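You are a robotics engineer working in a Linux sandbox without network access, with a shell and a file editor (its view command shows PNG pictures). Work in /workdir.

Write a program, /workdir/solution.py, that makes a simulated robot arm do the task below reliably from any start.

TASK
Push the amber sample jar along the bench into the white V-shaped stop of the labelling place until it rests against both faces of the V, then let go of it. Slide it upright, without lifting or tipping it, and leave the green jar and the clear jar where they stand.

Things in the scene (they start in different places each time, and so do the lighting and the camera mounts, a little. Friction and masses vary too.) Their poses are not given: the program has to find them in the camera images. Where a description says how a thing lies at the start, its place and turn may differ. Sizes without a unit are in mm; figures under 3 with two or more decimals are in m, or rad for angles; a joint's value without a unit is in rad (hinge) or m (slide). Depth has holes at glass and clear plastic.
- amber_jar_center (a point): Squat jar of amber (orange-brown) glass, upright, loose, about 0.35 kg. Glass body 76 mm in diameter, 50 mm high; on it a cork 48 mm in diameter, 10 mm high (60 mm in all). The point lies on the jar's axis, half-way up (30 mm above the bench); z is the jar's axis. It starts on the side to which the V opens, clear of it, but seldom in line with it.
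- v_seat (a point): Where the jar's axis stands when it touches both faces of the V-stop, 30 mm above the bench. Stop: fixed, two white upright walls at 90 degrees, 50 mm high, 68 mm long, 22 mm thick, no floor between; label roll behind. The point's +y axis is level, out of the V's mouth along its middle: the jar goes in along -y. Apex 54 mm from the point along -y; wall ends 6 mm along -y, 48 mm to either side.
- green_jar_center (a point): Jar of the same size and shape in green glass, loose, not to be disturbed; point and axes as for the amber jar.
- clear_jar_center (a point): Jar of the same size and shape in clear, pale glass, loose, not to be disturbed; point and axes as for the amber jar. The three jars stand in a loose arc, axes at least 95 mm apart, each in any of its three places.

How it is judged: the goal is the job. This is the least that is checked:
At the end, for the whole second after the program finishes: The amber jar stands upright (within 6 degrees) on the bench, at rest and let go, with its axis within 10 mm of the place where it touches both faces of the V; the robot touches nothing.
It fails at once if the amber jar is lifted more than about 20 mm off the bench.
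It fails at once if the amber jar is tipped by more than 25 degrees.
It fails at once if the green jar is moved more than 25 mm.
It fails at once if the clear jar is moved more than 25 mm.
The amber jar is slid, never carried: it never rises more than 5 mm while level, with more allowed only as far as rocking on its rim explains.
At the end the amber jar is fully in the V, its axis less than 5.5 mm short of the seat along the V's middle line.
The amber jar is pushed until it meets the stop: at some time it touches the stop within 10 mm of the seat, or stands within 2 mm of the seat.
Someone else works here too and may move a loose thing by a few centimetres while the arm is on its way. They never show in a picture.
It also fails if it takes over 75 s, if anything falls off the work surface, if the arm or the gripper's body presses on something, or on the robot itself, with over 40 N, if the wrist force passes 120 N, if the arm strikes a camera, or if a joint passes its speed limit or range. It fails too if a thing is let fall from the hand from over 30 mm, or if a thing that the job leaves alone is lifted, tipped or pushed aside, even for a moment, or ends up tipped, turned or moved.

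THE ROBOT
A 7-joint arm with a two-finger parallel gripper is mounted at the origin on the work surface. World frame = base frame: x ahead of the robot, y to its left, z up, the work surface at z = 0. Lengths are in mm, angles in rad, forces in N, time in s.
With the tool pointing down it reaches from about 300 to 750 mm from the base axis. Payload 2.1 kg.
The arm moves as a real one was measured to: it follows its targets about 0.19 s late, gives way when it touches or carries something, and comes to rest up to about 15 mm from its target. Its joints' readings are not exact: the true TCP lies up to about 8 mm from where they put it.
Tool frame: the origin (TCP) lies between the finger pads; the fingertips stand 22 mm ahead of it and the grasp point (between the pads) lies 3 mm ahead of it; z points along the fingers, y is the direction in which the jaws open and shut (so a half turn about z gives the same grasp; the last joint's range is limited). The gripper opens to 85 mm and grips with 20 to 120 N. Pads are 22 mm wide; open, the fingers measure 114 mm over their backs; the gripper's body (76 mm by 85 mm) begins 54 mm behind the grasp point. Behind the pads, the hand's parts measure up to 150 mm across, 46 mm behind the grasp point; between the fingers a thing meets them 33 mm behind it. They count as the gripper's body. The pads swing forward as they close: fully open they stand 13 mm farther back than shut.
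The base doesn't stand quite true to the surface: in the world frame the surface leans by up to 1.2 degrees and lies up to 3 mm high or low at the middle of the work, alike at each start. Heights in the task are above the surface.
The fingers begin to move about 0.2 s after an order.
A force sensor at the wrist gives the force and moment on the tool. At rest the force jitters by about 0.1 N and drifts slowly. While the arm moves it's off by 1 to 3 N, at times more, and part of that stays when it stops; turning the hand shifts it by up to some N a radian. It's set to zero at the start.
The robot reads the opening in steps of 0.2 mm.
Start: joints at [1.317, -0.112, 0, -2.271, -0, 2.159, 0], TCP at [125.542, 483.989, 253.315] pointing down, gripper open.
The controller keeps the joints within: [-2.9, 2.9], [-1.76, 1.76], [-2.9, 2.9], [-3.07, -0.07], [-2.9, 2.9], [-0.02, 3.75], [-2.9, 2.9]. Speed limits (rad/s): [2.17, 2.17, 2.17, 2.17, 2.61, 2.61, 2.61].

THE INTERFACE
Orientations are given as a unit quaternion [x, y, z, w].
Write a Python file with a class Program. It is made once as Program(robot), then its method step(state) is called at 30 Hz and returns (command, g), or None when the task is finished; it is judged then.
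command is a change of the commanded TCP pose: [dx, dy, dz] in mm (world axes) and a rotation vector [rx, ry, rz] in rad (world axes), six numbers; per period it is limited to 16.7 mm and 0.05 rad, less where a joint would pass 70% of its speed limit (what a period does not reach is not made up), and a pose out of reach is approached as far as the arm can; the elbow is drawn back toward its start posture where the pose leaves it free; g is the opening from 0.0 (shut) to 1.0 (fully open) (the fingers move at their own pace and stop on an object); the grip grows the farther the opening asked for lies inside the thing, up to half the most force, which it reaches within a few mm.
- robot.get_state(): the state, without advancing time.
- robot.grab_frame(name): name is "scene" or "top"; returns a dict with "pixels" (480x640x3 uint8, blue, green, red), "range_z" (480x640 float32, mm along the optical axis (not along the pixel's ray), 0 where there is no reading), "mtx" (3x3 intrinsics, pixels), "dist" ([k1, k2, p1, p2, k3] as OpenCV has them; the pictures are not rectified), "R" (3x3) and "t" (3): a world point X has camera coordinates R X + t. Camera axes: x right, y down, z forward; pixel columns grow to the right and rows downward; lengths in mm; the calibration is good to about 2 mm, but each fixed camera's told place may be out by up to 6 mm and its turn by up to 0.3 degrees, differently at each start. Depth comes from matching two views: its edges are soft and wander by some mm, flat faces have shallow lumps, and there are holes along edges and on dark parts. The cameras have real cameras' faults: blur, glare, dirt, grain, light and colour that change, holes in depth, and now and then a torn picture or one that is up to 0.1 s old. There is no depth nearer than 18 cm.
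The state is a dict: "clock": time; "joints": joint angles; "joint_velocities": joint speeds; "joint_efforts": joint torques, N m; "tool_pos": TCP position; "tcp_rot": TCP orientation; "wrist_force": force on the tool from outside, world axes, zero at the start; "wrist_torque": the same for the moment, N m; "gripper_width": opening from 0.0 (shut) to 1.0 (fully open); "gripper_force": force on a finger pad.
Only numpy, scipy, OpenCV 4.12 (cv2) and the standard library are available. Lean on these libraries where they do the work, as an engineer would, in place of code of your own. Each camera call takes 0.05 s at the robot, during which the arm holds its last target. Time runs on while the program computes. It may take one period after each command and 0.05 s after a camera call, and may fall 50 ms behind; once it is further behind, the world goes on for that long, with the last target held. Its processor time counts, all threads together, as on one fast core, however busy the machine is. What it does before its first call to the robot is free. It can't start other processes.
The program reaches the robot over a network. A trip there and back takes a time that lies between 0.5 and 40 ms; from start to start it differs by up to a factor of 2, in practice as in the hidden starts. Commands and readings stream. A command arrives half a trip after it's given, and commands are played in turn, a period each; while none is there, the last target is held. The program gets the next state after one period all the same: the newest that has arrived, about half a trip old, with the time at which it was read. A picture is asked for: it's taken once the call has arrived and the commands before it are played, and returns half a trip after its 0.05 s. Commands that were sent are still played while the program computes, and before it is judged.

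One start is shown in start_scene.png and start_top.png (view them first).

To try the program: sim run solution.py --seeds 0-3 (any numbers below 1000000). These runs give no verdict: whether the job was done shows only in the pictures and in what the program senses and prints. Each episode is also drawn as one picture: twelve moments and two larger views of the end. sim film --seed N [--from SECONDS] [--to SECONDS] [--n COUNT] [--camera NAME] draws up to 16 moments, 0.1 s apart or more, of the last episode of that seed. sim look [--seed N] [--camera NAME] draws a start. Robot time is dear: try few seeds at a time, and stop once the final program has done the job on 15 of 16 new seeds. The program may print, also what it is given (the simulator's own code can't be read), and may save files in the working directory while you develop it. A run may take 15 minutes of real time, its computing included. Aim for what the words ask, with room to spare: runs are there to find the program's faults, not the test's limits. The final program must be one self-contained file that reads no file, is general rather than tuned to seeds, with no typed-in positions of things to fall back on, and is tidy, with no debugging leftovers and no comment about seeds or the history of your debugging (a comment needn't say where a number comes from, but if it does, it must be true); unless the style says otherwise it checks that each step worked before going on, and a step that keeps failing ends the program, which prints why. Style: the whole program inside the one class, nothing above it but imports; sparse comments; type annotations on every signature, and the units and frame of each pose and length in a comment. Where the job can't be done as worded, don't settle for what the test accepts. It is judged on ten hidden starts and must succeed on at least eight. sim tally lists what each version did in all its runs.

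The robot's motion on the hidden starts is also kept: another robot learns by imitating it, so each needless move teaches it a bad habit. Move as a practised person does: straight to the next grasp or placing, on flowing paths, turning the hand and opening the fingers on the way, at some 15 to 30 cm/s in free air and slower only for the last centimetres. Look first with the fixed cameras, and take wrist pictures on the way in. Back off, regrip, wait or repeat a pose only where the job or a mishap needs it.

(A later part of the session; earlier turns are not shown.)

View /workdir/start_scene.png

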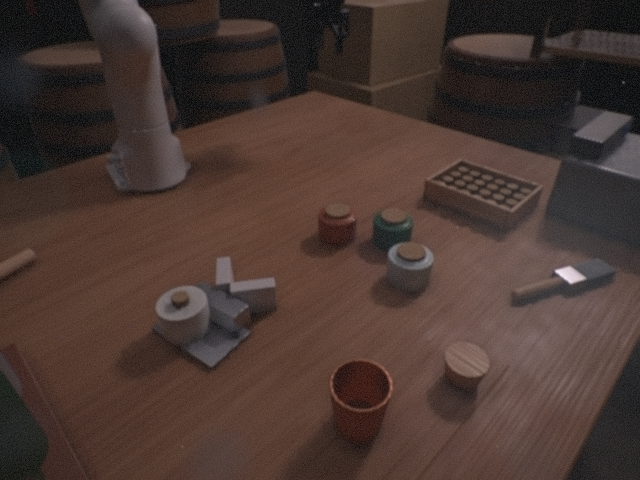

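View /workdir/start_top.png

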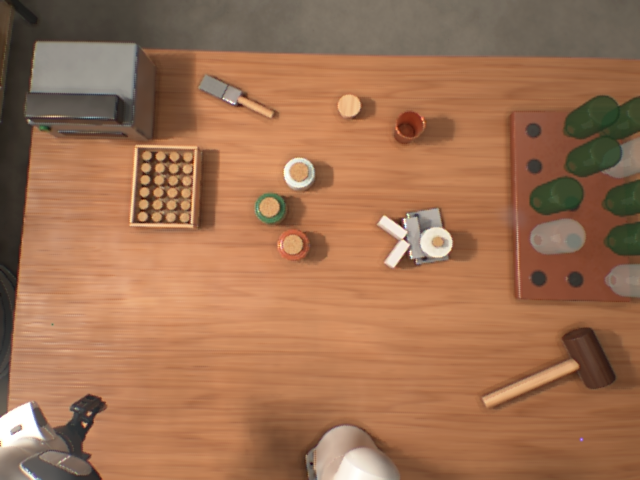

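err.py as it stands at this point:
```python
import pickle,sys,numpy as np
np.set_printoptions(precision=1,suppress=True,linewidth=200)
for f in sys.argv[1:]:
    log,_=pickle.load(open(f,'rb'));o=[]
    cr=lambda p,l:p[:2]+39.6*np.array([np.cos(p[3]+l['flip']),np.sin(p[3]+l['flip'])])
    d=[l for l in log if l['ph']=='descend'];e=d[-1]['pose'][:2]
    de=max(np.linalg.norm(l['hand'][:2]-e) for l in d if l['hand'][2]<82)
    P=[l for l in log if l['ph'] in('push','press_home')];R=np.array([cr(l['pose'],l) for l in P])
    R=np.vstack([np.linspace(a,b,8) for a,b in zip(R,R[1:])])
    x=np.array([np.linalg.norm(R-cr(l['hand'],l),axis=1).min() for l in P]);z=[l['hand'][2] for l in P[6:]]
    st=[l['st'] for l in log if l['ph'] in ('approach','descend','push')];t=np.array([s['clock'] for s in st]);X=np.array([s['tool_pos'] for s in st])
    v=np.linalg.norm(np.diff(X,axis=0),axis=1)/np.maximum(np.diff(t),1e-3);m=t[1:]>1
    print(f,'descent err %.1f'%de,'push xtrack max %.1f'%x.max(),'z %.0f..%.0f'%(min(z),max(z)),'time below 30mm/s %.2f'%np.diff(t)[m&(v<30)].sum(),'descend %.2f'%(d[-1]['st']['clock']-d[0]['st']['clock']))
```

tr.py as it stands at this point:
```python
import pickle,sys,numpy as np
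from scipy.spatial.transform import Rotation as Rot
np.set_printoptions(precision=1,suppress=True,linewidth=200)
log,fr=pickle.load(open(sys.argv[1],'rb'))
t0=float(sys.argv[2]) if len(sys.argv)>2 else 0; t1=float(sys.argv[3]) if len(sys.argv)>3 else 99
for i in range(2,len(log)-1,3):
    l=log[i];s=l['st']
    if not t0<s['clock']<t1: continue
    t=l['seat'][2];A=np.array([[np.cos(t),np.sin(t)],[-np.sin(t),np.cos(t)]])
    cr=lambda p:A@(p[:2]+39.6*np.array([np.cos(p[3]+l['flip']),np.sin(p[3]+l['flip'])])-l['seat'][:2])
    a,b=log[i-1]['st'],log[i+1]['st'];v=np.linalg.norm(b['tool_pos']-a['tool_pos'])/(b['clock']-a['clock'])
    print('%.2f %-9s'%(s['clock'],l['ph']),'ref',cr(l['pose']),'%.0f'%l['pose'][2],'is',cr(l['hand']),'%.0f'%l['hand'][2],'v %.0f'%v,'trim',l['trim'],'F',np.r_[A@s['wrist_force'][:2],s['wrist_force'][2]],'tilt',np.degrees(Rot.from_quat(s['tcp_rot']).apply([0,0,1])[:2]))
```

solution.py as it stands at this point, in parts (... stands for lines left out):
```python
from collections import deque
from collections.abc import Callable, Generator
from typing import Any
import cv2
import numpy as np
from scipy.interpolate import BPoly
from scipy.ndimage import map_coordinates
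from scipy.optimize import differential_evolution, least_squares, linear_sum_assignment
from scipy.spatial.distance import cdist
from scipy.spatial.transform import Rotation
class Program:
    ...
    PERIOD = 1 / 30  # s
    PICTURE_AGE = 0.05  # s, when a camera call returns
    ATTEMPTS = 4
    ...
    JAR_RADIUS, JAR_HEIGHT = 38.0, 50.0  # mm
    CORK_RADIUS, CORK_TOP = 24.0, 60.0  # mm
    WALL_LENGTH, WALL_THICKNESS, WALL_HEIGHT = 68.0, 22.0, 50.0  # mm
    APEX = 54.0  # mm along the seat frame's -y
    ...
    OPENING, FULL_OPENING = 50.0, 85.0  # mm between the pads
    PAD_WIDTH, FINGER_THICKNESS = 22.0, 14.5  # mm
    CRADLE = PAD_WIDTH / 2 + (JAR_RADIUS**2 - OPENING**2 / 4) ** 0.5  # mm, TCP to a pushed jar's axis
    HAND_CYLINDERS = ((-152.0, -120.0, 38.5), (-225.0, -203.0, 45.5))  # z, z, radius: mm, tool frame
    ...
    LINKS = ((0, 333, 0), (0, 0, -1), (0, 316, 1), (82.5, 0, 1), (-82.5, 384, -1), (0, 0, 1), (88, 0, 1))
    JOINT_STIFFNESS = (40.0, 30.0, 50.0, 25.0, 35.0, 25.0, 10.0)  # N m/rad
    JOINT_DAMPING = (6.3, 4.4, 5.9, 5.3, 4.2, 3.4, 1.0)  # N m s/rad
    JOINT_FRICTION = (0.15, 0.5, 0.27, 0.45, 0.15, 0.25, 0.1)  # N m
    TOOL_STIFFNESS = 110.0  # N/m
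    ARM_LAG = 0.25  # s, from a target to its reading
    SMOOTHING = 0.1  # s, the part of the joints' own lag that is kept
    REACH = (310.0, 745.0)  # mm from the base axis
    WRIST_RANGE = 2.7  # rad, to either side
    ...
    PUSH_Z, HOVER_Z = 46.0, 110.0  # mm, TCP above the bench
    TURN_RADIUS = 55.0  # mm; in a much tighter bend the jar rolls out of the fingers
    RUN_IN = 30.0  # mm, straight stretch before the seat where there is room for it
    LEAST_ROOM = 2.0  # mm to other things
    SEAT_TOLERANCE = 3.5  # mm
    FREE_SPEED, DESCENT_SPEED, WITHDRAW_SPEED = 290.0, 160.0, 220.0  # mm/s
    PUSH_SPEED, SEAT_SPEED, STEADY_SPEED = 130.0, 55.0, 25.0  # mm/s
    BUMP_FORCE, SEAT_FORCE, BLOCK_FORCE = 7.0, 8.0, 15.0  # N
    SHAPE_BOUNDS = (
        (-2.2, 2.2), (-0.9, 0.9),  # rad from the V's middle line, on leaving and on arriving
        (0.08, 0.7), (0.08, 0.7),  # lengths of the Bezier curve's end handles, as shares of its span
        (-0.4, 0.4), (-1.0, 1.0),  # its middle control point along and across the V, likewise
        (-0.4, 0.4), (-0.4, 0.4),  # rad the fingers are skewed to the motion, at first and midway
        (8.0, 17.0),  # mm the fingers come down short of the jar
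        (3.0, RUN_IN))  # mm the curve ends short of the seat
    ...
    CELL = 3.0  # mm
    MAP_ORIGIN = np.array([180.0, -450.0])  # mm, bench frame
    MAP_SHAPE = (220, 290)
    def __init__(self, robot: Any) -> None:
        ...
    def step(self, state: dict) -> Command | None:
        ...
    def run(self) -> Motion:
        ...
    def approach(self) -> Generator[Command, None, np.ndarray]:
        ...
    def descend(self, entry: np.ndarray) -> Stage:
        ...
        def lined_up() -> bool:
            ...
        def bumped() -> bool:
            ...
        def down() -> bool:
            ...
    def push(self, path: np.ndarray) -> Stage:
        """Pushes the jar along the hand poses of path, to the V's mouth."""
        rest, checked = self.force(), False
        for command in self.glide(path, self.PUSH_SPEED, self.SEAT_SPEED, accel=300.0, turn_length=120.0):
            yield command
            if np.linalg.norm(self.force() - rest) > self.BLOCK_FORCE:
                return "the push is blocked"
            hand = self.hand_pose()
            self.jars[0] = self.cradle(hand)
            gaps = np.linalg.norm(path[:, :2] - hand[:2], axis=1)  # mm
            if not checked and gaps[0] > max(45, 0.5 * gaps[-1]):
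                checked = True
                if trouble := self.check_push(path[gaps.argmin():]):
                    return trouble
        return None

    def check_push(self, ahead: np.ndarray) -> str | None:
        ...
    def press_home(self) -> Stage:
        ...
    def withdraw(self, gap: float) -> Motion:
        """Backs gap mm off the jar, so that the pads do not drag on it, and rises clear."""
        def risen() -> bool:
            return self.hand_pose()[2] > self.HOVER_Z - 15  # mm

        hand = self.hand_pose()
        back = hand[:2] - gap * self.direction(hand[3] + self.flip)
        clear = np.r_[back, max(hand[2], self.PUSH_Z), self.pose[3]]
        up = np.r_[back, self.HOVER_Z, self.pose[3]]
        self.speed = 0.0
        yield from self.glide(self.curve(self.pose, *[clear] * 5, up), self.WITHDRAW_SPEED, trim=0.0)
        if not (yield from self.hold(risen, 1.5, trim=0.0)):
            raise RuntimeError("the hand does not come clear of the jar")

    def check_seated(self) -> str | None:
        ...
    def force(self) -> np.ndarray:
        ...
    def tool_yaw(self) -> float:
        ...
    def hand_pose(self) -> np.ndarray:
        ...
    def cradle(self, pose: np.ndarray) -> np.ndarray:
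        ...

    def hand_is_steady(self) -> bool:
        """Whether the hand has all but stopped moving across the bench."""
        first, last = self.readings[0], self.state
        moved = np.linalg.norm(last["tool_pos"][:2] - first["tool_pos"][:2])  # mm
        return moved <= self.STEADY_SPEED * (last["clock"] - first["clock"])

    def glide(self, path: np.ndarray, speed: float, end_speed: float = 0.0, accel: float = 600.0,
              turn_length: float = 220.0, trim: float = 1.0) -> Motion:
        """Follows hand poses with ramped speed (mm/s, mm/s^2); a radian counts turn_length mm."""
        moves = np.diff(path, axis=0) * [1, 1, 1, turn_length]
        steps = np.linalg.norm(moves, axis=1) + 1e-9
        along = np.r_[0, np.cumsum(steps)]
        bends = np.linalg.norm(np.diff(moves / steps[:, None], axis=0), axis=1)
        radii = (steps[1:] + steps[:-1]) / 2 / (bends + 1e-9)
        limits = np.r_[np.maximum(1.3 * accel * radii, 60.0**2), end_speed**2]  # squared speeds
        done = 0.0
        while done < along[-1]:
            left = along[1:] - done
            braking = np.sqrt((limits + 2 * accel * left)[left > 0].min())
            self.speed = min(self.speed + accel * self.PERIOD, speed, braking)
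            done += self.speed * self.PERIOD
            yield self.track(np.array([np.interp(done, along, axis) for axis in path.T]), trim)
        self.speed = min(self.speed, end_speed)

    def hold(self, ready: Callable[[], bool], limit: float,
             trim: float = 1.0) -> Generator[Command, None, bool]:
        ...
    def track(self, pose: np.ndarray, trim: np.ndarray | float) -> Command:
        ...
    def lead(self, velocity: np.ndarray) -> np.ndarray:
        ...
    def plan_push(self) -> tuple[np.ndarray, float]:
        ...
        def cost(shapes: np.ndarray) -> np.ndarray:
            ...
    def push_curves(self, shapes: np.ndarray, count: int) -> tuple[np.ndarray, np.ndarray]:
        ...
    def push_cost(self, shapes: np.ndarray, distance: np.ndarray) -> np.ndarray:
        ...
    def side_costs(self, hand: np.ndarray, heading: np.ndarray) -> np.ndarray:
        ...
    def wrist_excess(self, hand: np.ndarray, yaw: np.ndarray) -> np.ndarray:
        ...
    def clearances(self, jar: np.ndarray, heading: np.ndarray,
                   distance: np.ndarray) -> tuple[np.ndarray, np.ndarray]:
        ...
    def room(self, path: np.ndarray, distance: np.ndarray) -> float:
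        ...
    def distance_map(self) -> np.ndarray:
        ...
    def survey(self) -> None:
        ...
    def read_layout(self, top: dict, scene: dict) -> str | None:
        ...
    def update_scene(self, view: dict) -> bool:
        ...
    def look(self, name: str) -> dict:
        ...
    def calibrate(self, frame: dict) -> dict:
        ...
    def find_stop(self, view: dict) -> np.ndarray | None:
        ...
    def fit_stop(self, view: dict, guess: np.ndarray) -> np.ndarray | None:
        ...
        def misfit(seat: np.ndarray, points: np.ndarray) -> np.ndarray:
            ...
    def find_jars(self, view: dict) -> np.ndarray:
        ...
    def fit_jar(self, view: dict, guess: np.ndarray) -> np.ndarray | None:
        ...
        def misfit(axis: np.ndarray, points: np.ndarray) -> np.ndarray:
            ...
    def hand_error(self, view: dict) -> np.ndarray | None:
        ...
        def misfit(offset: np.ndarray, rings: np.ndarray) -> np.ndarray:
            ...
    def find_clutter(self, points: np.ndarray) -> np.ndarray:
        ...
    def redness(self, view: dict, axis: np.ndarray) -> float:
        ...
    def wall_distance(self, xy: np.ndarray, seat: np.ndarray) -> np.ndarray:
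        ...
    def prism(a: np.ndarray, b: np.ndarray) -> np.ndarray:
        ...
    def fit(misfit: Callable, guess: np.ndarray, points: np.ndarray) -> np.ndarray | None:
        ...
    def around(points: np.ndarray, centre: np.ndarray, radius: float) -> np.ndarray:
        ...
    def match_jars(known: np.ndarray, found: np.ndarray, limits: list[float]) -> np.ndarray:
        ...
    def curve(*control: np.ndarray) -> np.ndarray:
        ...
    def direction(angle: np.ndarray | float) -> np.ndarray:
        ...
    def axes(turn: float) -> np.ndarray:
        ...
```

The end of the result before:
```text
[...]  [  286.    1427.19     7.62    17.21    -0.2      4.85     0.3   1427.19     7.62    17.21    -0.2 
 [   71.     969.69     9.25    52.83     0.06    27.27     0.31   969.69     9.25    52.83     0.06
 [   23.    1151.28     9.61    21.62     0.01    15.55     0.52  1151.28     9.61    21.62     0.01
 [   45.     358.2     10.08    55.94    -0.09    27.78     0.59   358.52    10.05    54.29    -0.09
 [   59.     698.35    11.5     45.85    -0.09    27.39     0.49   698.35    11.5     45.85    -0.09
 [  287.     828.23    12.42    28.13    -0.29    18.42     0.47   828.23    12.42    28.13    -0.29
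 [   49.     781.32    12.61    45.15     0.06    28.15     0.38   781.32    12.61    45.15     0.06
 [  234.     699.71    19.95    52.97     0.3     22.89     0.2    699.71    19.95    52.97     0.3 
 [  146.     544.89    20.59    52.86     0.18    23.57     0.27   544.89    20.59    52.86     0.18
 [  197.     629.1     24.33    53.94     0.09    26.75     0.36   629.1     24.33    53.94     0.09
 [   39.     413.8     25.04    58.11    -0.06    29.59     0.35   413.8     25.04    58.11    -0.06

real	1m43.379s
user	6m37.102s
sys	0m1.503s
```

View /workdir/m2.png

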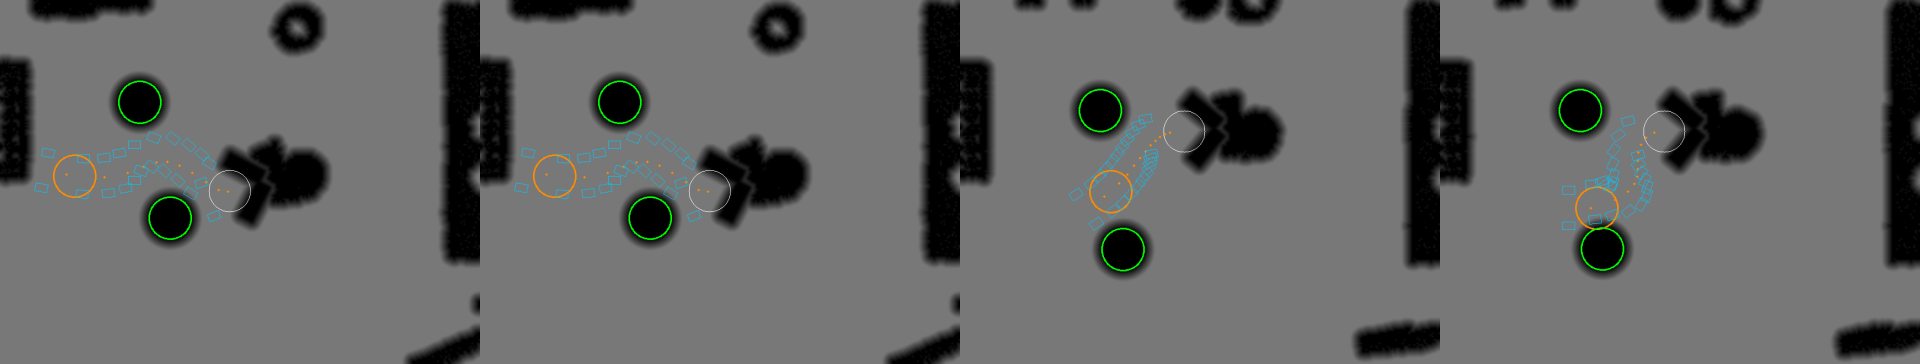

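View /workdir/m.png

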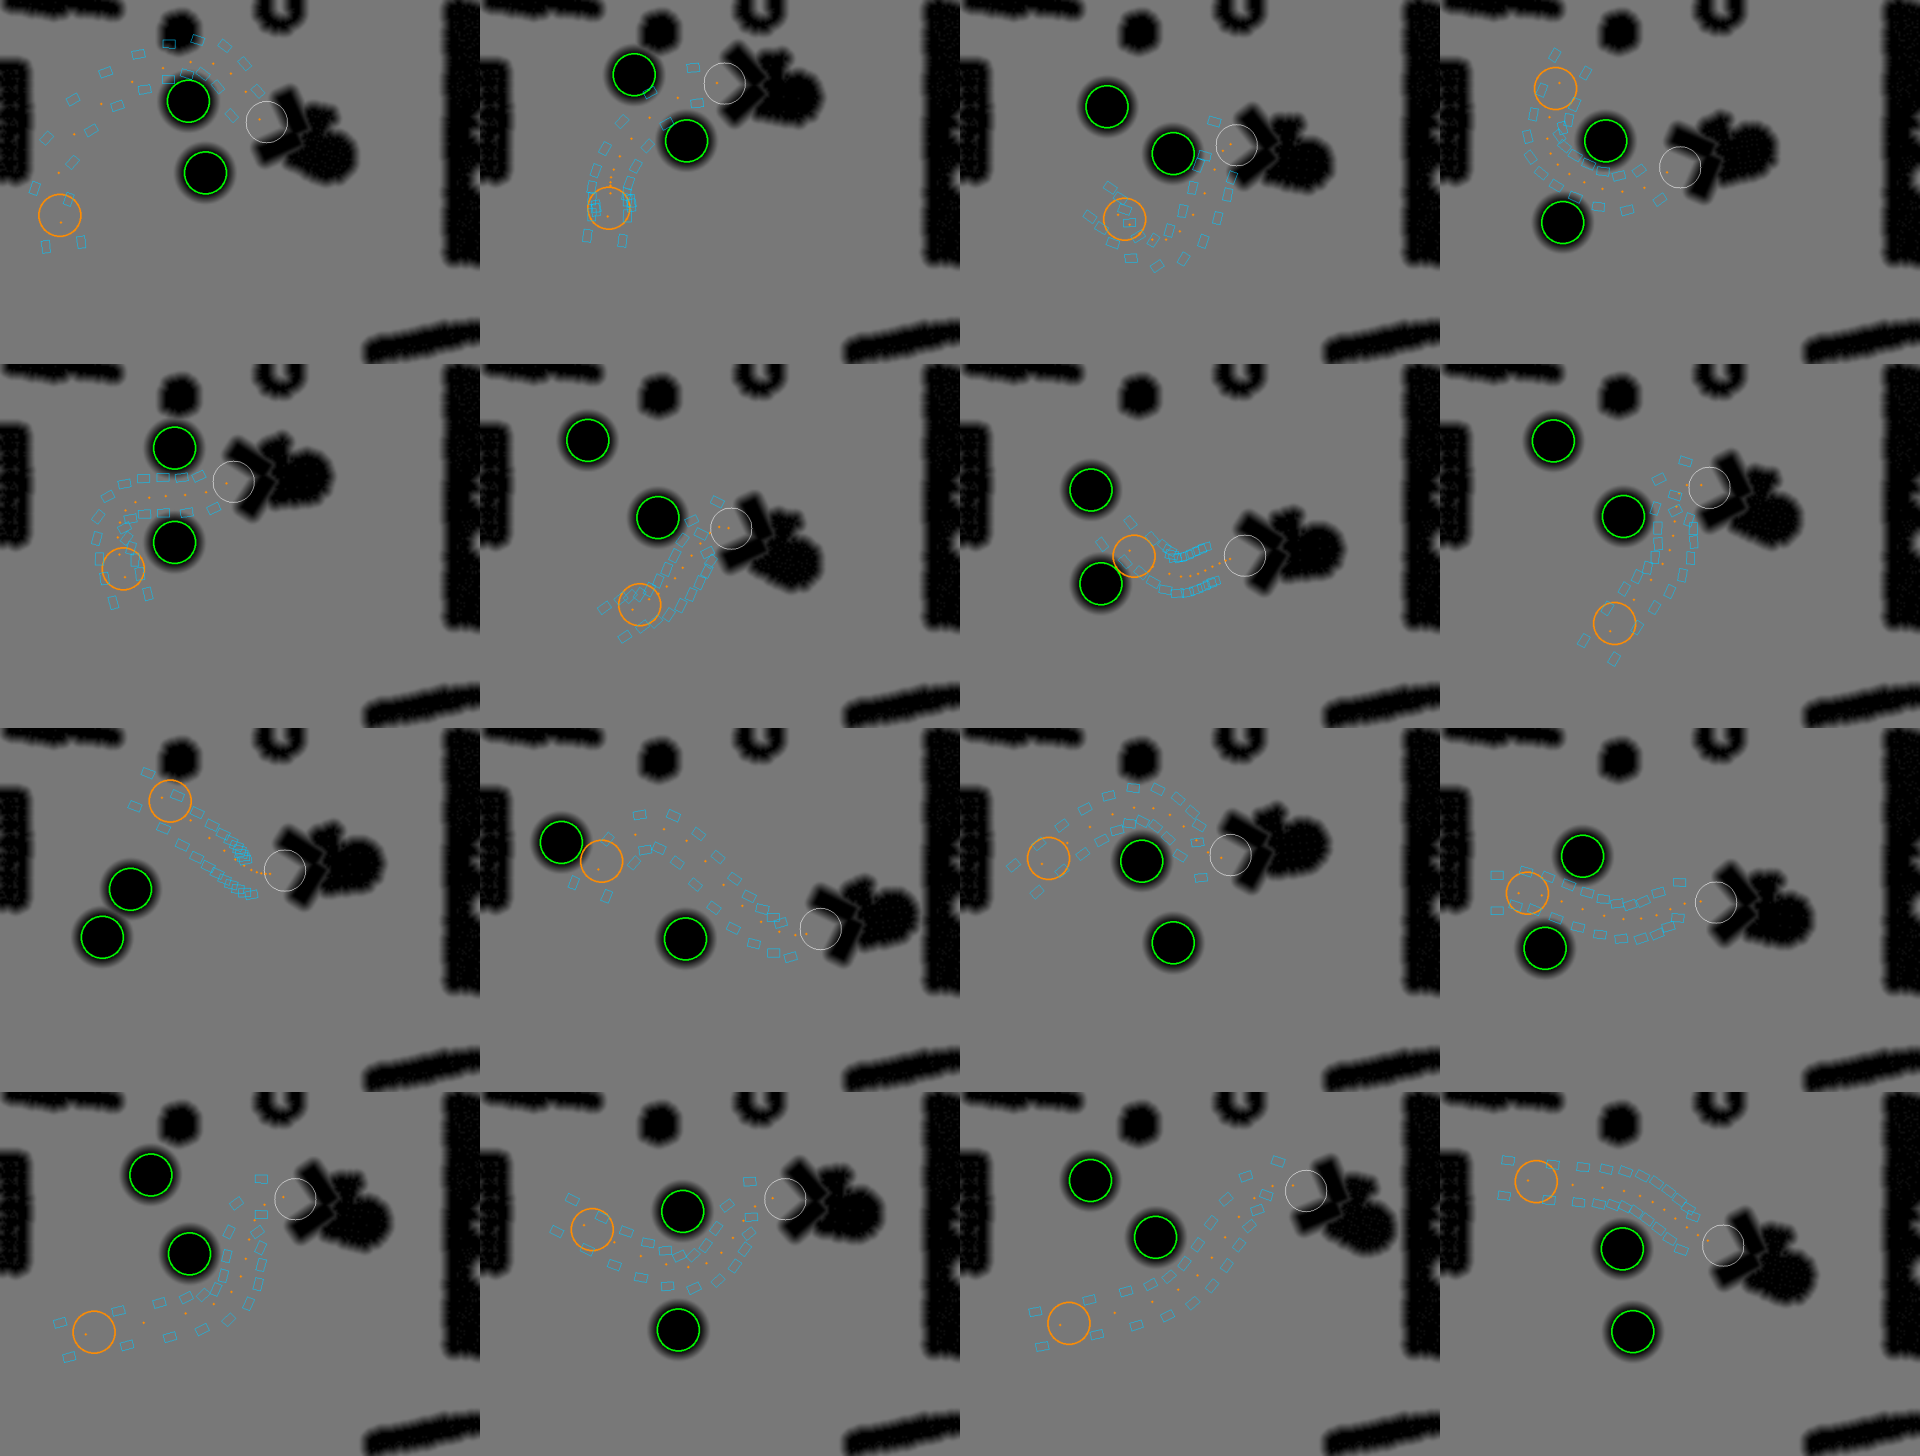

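```bash
cd /workdir; python3 - <<'E'
s=open('solution.py').read()
def rep(a,b):
    global s
    assert s.count(a)==1,a
    s=s.replace(a,b)
rep('''        for command in self.glide(path, self.PUSH_SPEED, self.SEAT_SPEED, accel=300.0, turn_length=120.0):
''','''        room = np.minimum(*self.clearances(self.cradle(path), path[:, 3] + self.flip, self.distance_map()))
        speed = np.interp(room[1:-1], [6, 16], [self.SEAT_SPEED, self.PUSH_SPEED])  # slow in tight places
        for command in self.glide(path, speed, self.SEAT_SPEED, accel=300.0, turn_length=120.0):
''')
rep('''    def glide(self, path: np.ndarray, speed: float, end_speed: float = 0.0, accel: float = 600.0,
              turn_length: float = 220.0, trim: float = 1.0) -> Motion:''','''    def glide(self, path: np.ndarray, speed: np.ndarray | float, end_speed: float = 0.0,
              accel: float = 600.0, turn_length: float = 220.0, trim: float = 1.0) -> Motion:''')
rep('''        limits = np.r_[np.maximum(1.3 * accel * radii, 60.0**2), end_speed**2]  # squared speeds
''','''        speeds = np.broadcast_to(speed, steps.shape)
        limits = np.minimum(speeds, np.r_[np.sqrt(1.3 * accel * radii).clip(60.0), end_speed])
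''')
rep("np.sqrt((limits + 2 * accel * left)","np.sqrt((limits**2 + 2 * accel * left)")
rep("self.PERIOD, speed, braking)","self.PERIOD, speeds[left > 0][0], braking)")
rep('''        back = hand[:2] - gap * self.direction(hand[3] + self.flip)
''','''        heading = np.full(7, hand[3] + self.flip)
        shifts = -gap * np.linspace(0.4, 1, 7)[:, None] * self.direction(heading)  # mm, bench frame
        room = self.clearances(self.cradle(hand) + shifts, heading, self.distance_map())[1][:-1]
        back = hand[:2] + shifts[np.cumprod(room[1:] > 8).sum()]
''')
rep('"""Backs gap mm off the jar, so that the pads do not drag on it, and rises clear."""','"""Backs off the jar, gap mm if there is room, so that the pads do not drag on it, and rises."""')
open('solution.py','w').write(s)
E
mv data/r*.pkl old/; cat solution.py tail.py > dev.py; sim run dev.py --seeds 1008,1009,1011; python3 err.py data/r*; sim tally | tail -2; python3 tr.py data/r492* 6 12
```

```text
seed 1008: ran (11.71 s, 0.27 s of it while the program computed)
  peaks (forces smoothed over 0.04 s; joint_speed as a share of its limit): {'wrist_N': 15.41, 'joint_speed': 0.37}; upsets: ['amber_jar was moved 19 mm at 1.7 s']
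  printed:
    0.11 layout None [491.8   1.8  17.7] [518.8 282.6 652.5 165.5 442.6 109.8] [-4.4  0.1]
    0.11 planning [491.8   1.8  17.7] [518.8 282.6 652.5 165.5 442.6 109.8]
    0.11 plan room 6.7 [529.5 337.3  46.   79. ] len 351
    2.58 hand [-0.4  3.2] at [ 1.7 -5.4 14.2 -0. ]
    2.58 update True [ 15.2 -10.7  -0.   -0.4  -0.2  -0. ] in cradle [18.8 14.4]
    2.58 planning [491.8   1.8  17.7] [534.  271.9 652.5 165.1 442.4 109.8]
    2.58 plan room 7.0 [544.7 326.9  46.   79. ] len 338
    3.39 hand [-0.7  0.4] at [ 2.  -2.8 -3.8 -0. ]
    3.39 update True [0.2 0.4 0.  0.3 0.4 0.5] in cradle [13.6 -2. ]
    3.39 approach done  F [ 0.4 -0.5  0.1] cradle in seat [130.1 256.8] z 106.0
    4.06 update True [ 0.6 -0.8 -0.1 -0.  -0.6 -1. ] in cradle [18.6  2.8]
    4.06 descend done  F [-0.1  0.3  0.7] cradle in seat [128.8 260.9] z 59.0
    5.38 update True [-2.2 -1.  -0.  -0.4  0.3  0.9] in cradle [-0.2 -2.4]
    5.38 hand [0.4 0.4] at [-2.4 28.2 -2.5 -0.1]
    8.65 push done  F [-0.6  0.9  0.2] cradle in seat [-0.4  4.2] z 43.4
    9.25 press_home done  F [-0.8  9.8 -0.6] cradle in seat [ 1.6 -4.2] z 43.5
    10.35 withdraw done  F [-0.3  0.3  1.5] cradle in seat [-1.3 14.2] z 97.1
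    10.41  FINAL jar in seat frame [-1.1 -1.8]
    The amber jar rests in the V.
    10.41 end
    /workdir/data/r492_2.pkl
seed 1009: ran (14.29 s, 0.24 s of it while the program computed)
  peaks (forces smoothed over 0.04 s; joint_speed as a share of its limit): {'wrist_N': 16.19, 'joint_speed': 0.45}; upsets: ['amber_jar was moved 32 mm at 1.8 s']
  printed:
    0.11 layout None [ 424.5 -167.5  -11.5] [455.8 232.1 426.5 114.7 716.9 137.7] [2.7 4.6]
    0.11 planning [ 424.5 -167.5  -11.5] [455.8 232.1 426.5 114.7 716.9 137.7]
    0.11 plan room 25.7 [420.3 275.3  46.  129.4] len 440
    2.48 hand [-6.5  1.9] at [ 1.  -4.  17.8 -0. ]
    2.48 update True [-25.1 -20.4   0.3   0.4   0.7   0. ] in cradle [ 12.5 -30.2]
    2.48 planning [ 424.5 -167.5  -11.5] [430.7 211.7 426.8 115.1 717.5 137.8]
    2.48 plan room 23.0 [485.9 218.   46.    6.5] len 488
    4.94 hand [-0.   0.7] at [ 1.  -2.7 -2.5  0. ]
    4.94 update True [-0.1 -0.2  0.6  0.5 -0.9 -0.2] in cradle [16.8 -3.2]
    4.94 approach done  F [-0.2 -0.6 -0.1] cradle in seat [-52.8 375.4] z 107.4
    5.60 update True [ 0.9  0.1 -0.4 -0.7  0.7  0.5] in cradle [11.5 -0.6]
    5.63 descend done  F [-0.2 -0.2 -0.4] cradle in seat [-58.8 374.8] z 55.0
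    7.92 update True [ 0.6 -2.5  0.1 -0.2  0.1 -0.4] in cradle [1.8 0.7]
    7.92 hand [ 0.3 -1. ] at [10.  19.  -1.  -0.1]
    10.69 push done  F [0.6 2.3 0.4] cradle in seat [-1.  43.2] z 44.9
    11.79 press_home done  F [ 2.5 10.7  0.6] cradle in seat [ 0.8 -4.3] z 45.0
    12.93 withdraw done  F [0.3 0.7 0.8] cradle in seat [-1.5 16.8] z 99.3
    12.99  FINAL jar in seat frame [-1.  -0.9]
    The amber jar rests in the V.
    12.99 end
    /workdir/data/r424_-168.pkl
seed 1011: ran (11.42 s, 0.3 s of it while the program computed)
  peaks (forces smoothed over 0.04 s; joint_speed as a share of its limit): {'wrist_N': 15.16, 'joint_speed': 0.42}; upsets: ['amber_jar was moved 32 mm at 2.2 s']
  printed:
    0.11 layout None [600.2  12.2   5.5] [491.1 144.5 386.2 122.8 637.7 164.4] [-4.7 -1.6]
    0.11 planning [600.2  12.2   5.5] [491.1 144.5 386.2 122.8 637.7 164.4]
    0.11 plan room 20.8 [459.6 189.8  46.  124.8] len 176
    2.73 hand [-2.9  2. ] at [ 0.2 -4.  15.9 -0. ]
    2.73 update True [-29.3 -11.3   1.4   0.7   0.2  -0.3] in cradle [  4.7 -27.9]
    2.73 planning [600.2  12.2   5.5] [461.9 133.2 387.6 123.4 637.9 164.1]
    2.73 plan room 7.5 [461.8 184.9  46.   90.1] len 217
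    3.80 hand [-0.5  1.9] at [ 0.5  2.7 -4.6  0.1]
    3.80 update True [-0.7  0.5 -0.1 -0.  -0.4 -0.3] in cradle [14.5 -5.3]
    3.80 approach done  F [ 0.1 -0.2  0.3] cradle in seat [-121.5  149.7] z 105.3
    4.47 update True [ 0.6  0.5  0.   0.3 -0.1  0.4] in cradle [13.1 -1. ]
    4.47 descend done  F [0.4 0.2 0.4] cradle in seat [-125.   147.3] z 59.1
    5.92 update True [ 0.2 -1.5 -0.7 -0.6  0.2 -0. ] in cradle [ 0.9 -0.6]
    5.92 hand [0.7 0. ] at [-2.8 14.9 -2.6 -0.2]
    8.12 push done  F [-1.1  1.3  0.5] cradle in seat [-1.4 23.6] z 43.9
    8.93 press_home done  F [-2.1  9.7  1.9] cradle in seat [ 1.  -1.3] z 43.8
    10.06 withdraw done  F [0.3 0.1 0.8] cradle in seat [-1.8 19.5] z 97.3
    10.12  FINAL jar in seat frame [0.1 0.1]
    The amber jar rests in the V.
    10.12 end
    /workdir/data/r600_12.pkl
seed 1008 drawn, picture: /workdir/pics/film_48_1008.png
seed 1009 drawn, picture: /workdir/pics/film_48_1009.png
seed 1011 drawn, picture: /workdir/pics/film_48_1011.png
3 run
data/r424_-168.pkl descent err 4.6 push xtrack max 3.1 z 40..45 time below 30mm/s 0.90 descend 0.67
data/r492_2.pkl descent err 3.6 push xtrack max 5.1 z 39..45 time below 30mm/s 1.23 descend 0.62
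data/r600_12.pkl descent err 3.1 push xtrack max 3.7 z 40..44 time below 30mm/s 1.29 descend 0.62
version 11, dev.py: 3 runs, on seeds 1008-1009,1011; peak wrist force 16 N, highest fall 0 mm, largest shift of a thing to be left alone 0 mm
The program as it stands hasn't run.
6.08 push      ref [82.4 88.3] 46 is [ 83.2 103.2] 44 v 71 trim [ 1.4 -0.1] F [ 0.   0.7 -0.8] tilt [-0.7 -0.3]
6.18 push      ref [79.2 83.4] 46 is [81.6 98.2] 44 v 71 trim [2.  0.1] F [ 0.4  0.3 -1. ] tilt [-0.6 -0.2]
6.28 push      ref [75.  77.8] 46 is [80.  93.4] 44 v 71 trim [2.6 0.3] F [ 0.4  0.4 -0.6] tilt [-0.5 -0.2]
6.38 push      ref [69.2 71.5] 46 is [77.4 88.5] 44 v 75 trim [3.2 0.4] F [ 0.2  1.2 -0.8] tilt [-0.5 -0.2]
6.48 push      ref [61.7 64.2] 46 is [74.9 83. ] 45 v 83 trim [3.7 0.4] F [ 1.4  1.2 -1.2] tilt [-0.4 -0.2]
6.58 push      ref [52.7 56.4] 46 is [72.4 76.8] 45 v 89 trim [3.9 0.3] F [ 1.1  1.4 -1. ] tilt [-0.3 -0.4]
6.68 push      ref [43.7 49.1] 46 is [68.3 69.8] 44 v 99 trim [3.8 0.3] F [1.9 0.7 0.2] tilt [-0.4 -0.5]
6.78 push      ref [35.  42.1] 46 is [61.9 62. ] 45 v 115 trim [3.5 0.4] F [1.6 0.9 0.2] tilt [-0.6 -0.7]
6.88 push      ref [27.5 36. ] 46 is [53.8 53.6] 44 v 121 trim [3.1 0.5] F [1.4 0.5 0.3] tilt [-0.8 -0.6]
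6.98 push      ref [20.6 30.4] 46 is [45.  45.4] 44 v 119 trim [2.7 0.8] F [1.  0.6 0.2] tilt [-0.8 -0.5]
7.08 push      ref [13.9 24.4] 46 is [36.3 37.8] 44 v 106 trim [2.2 1.1] F [ 0.5  0.6 -0.1] tilt [-0.9 -0.4]
7.18 push      ref [ 8.7 19.3] 46 is [28.5 32.1] 44 v 89 trim [1.7 1.4] F [ 1.4 -0.1  0.4] tilt [-0.9 -0.3]
7.28 push      ref [ 6.  16.3] 46 is [21.6 27.6] 44 v 83 trim [1.4 1.6] F [ 1.3 -0.1  0.1] tilt [-1.  -0.2]
7.38 push      ref [ 4.4 14.2] 46 is [15.5 23.4] 44 v 72 trim [1.4 1.6] F [ 0.5  0.4 -0.2] tilt [-1.  -0.2]
7.48 push      ref [ 3.3 12.8] 46 is [11.  19.9] 44 v 54 trim [1.3 1.3] F [ 0.3 -0.1  0. ] tilt [-1.  -0.1]
7.58 push      ref [ 2.6 11.7] 46 is [ 8.  17.5] 44 v 39 trim [1.3 0.9] F [ 0.4 -0.2 -0.3] tilt [-1. -0.]
7.68 push      ref [ 2.  10.7] 46 is [ 6.2 16. ] 44 v 29 trim [1.2 0.4] F [ 0.9  0.2 -0.2] tilt [-1.1 -0. ]
7.78 push      ref [1.5 9.8] 46 is [ 5.1 14.8] 44 v 25 trim [ 1.1 -0.1] F [0.7 0.7 0.6] tilt [-1.1  0. ]
7.88 push      ref [1.1 8.9] 46 is [ 4.3 13.8] 44 v 23 trim [ 1.  -0.7] F [0.8 1.4 0.3] tilt [-1.1  0. ]
7.98 push      ref [0.7 8.1] 46 is [ 3.6 12.6] 44 v 25 trim [ 0.9 -1.3] F [0.5 1.  0.4] tilt [-1.1  0. ]
8.08 push      ref [0.4 7.1] 46 is [ 2.8 11.4] 44 v 26 trim [ 0.8 -1.8] F [0.7 0.9 0.4] tilt [-1.2  0.1]
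8.18 push      ref [0.2 6.2] 46 is [ 2.2 10. ] 44 v 30 trim [ 0.8 -2.2] F [0.7 0.6 0.1] tilt [-1.2  0.1]
8.28 push      ref [0.  5.3] 46 is [1.6 8.5] 44 v 34 trim [ 0.8 -2.5] F [ 0.3  0.5 -0.2] tilt [-1.2  0.1]
8.38 push      ref [-0.   4.4] 46 is [1.1 7.1] 44 v 39 trim [ 0.8 -2.7] F [ 0.9  0.9 -0.2] tilt [-1.3  0.1]
8.48 push      ref [-0.   3.8] 46 is [0.5 5.8] 44 v 43 trim [ 0.8 -2.7] F [-0.   0.1 -0.1] tilt [-1.3  0.1]
8.58 push      ref [-0.   3.5] 46 is [0.  4.8] 44 v 43 trim [ 0.8 -2.8] F [-0.1  0.8  0.1] tilt [-1.4  0.1]
8.68 press_home ref [-0.  -0.1] 46 is [-0.6  4. ] 43 v 37 trim [ 0.9 -2.8] F [-0.4  0.7  0. ] tilt [-1.4  0.2]
8.78 press_home ref [-0.  -5.6] 46 is [-1.   3.4] 43 v 18 trim [ 1.  -2.7] F [-0.6  0.7  0. ] tilt [-1.4  0.2]
8.88 press_home ref [ -0.  -11.1] 46 is [-0.6  1.7] 43 v 26 trim [ 1.1 -2.7] F [-0.7  1.3  0.1] tilt [-1.4  0.2]
8.98 press_home ref [ -0.  -16.6] 46 is [-0.5 -1.5] 43 v 27 trim [ 1.1 -2.7] F [ 2.   5.7 -0.5] tilt [-1.3  0.2]
9.08 press_home ref [  0.4 -24.3] 46 is [ 0.5 -2.6] 43 v 9 trim [ 1.  -2.7] F [ 2.3  6.7 -1.3] tilt [-1.1  0.3]
9.18 press_home ref [  1.2 -33.1] 46 is [ 1.1 -3.4] 43 v 13 trim [ 0.8 -2.8] F [ 2.7  7.7 -1.2] tilt [-1.   0.3]
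9.28 withdraw  ref [  1.4 -34.1] 46 is [ 1.6 -4.2] 43 v 4 trim [ 0.7 -2.8] F [ 0.9 12.8  0.7] tilt [-0.9  0.3]
9.38 withdraw  ref [  1.2 -26.1] 46 is [ 1.7 -4.5] 43 v 0 trim [ 0.7 -2.8] F [ 0.6 15.9  1.6] tilt [-0.9  0.3]
9.48 withdraw  ref [  0.7 -12.1] 46 is [ 1.7 -4.4] 43 v 3 trim [ 0.7 -2.8] F [ 0.5 13.7  1.3] tilt [-0.9  0.4]
9.58 withdraw  ref [0.1 4.3] 46 is [ 1.8 -4. ] 43 v 6 trim [ 0.7 -2.8] F [0.3 9.  0.7] tilt [-0.9  0.4]
9.68 withdraw  ref [-0.2 14.3] 47 is [ 1.5 -3.2] 43 v 12 trim [ 0.7 -2.8] F [ 1.4  2.3 -0.5] tilt [-1.   0.4]
9.78 withdraw  ref [-0.3 15.7] 54 is [ 0.4 -0.9] 43 v 43 trim [ 0.7 -2.8] F [-0.1 -0.6 -0.3] tilt [-1.1  0.4]
9.88 withdraw  ref [-0.3 15.8] 68 is [-1.6  5.2] 43 v 78 trim [ 0.7 -2.8] F [-0.7 -0.6 -0.3] tilt [-1.2  0.4]
9.98 withdraw  ref [-0.3 15.8] 86 is [-3.3 12. ] 46 v 74 trim [ 0.7 -2.8] F [-0.4  0.8 -0.6] tilt [-1.2  0.4]
10.08 withdraw  ref [-0.3 15.8] 101 is [-3.1 15.1] 54 v 115 trim [ 0.7 -2.8] F [-0.8  0.8 -1. ] tilt [-0.6  0.4]
10.18 withdraw  ref [-0.3 15.8] 109 is [-3.  15.2] 69 v 171 trim [ 0.7 -2.8] F [-0.8 -0.7 -0.6] tilt [-0.4  0.4]
10.28 withdraw  ref [-0.3 15.8] 110 is [-1.8 14.6] 86 v 172 trim [ 0.7 -2.8] F [-0.2  0.9  1.1] tilt [-0.   0.3]
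```

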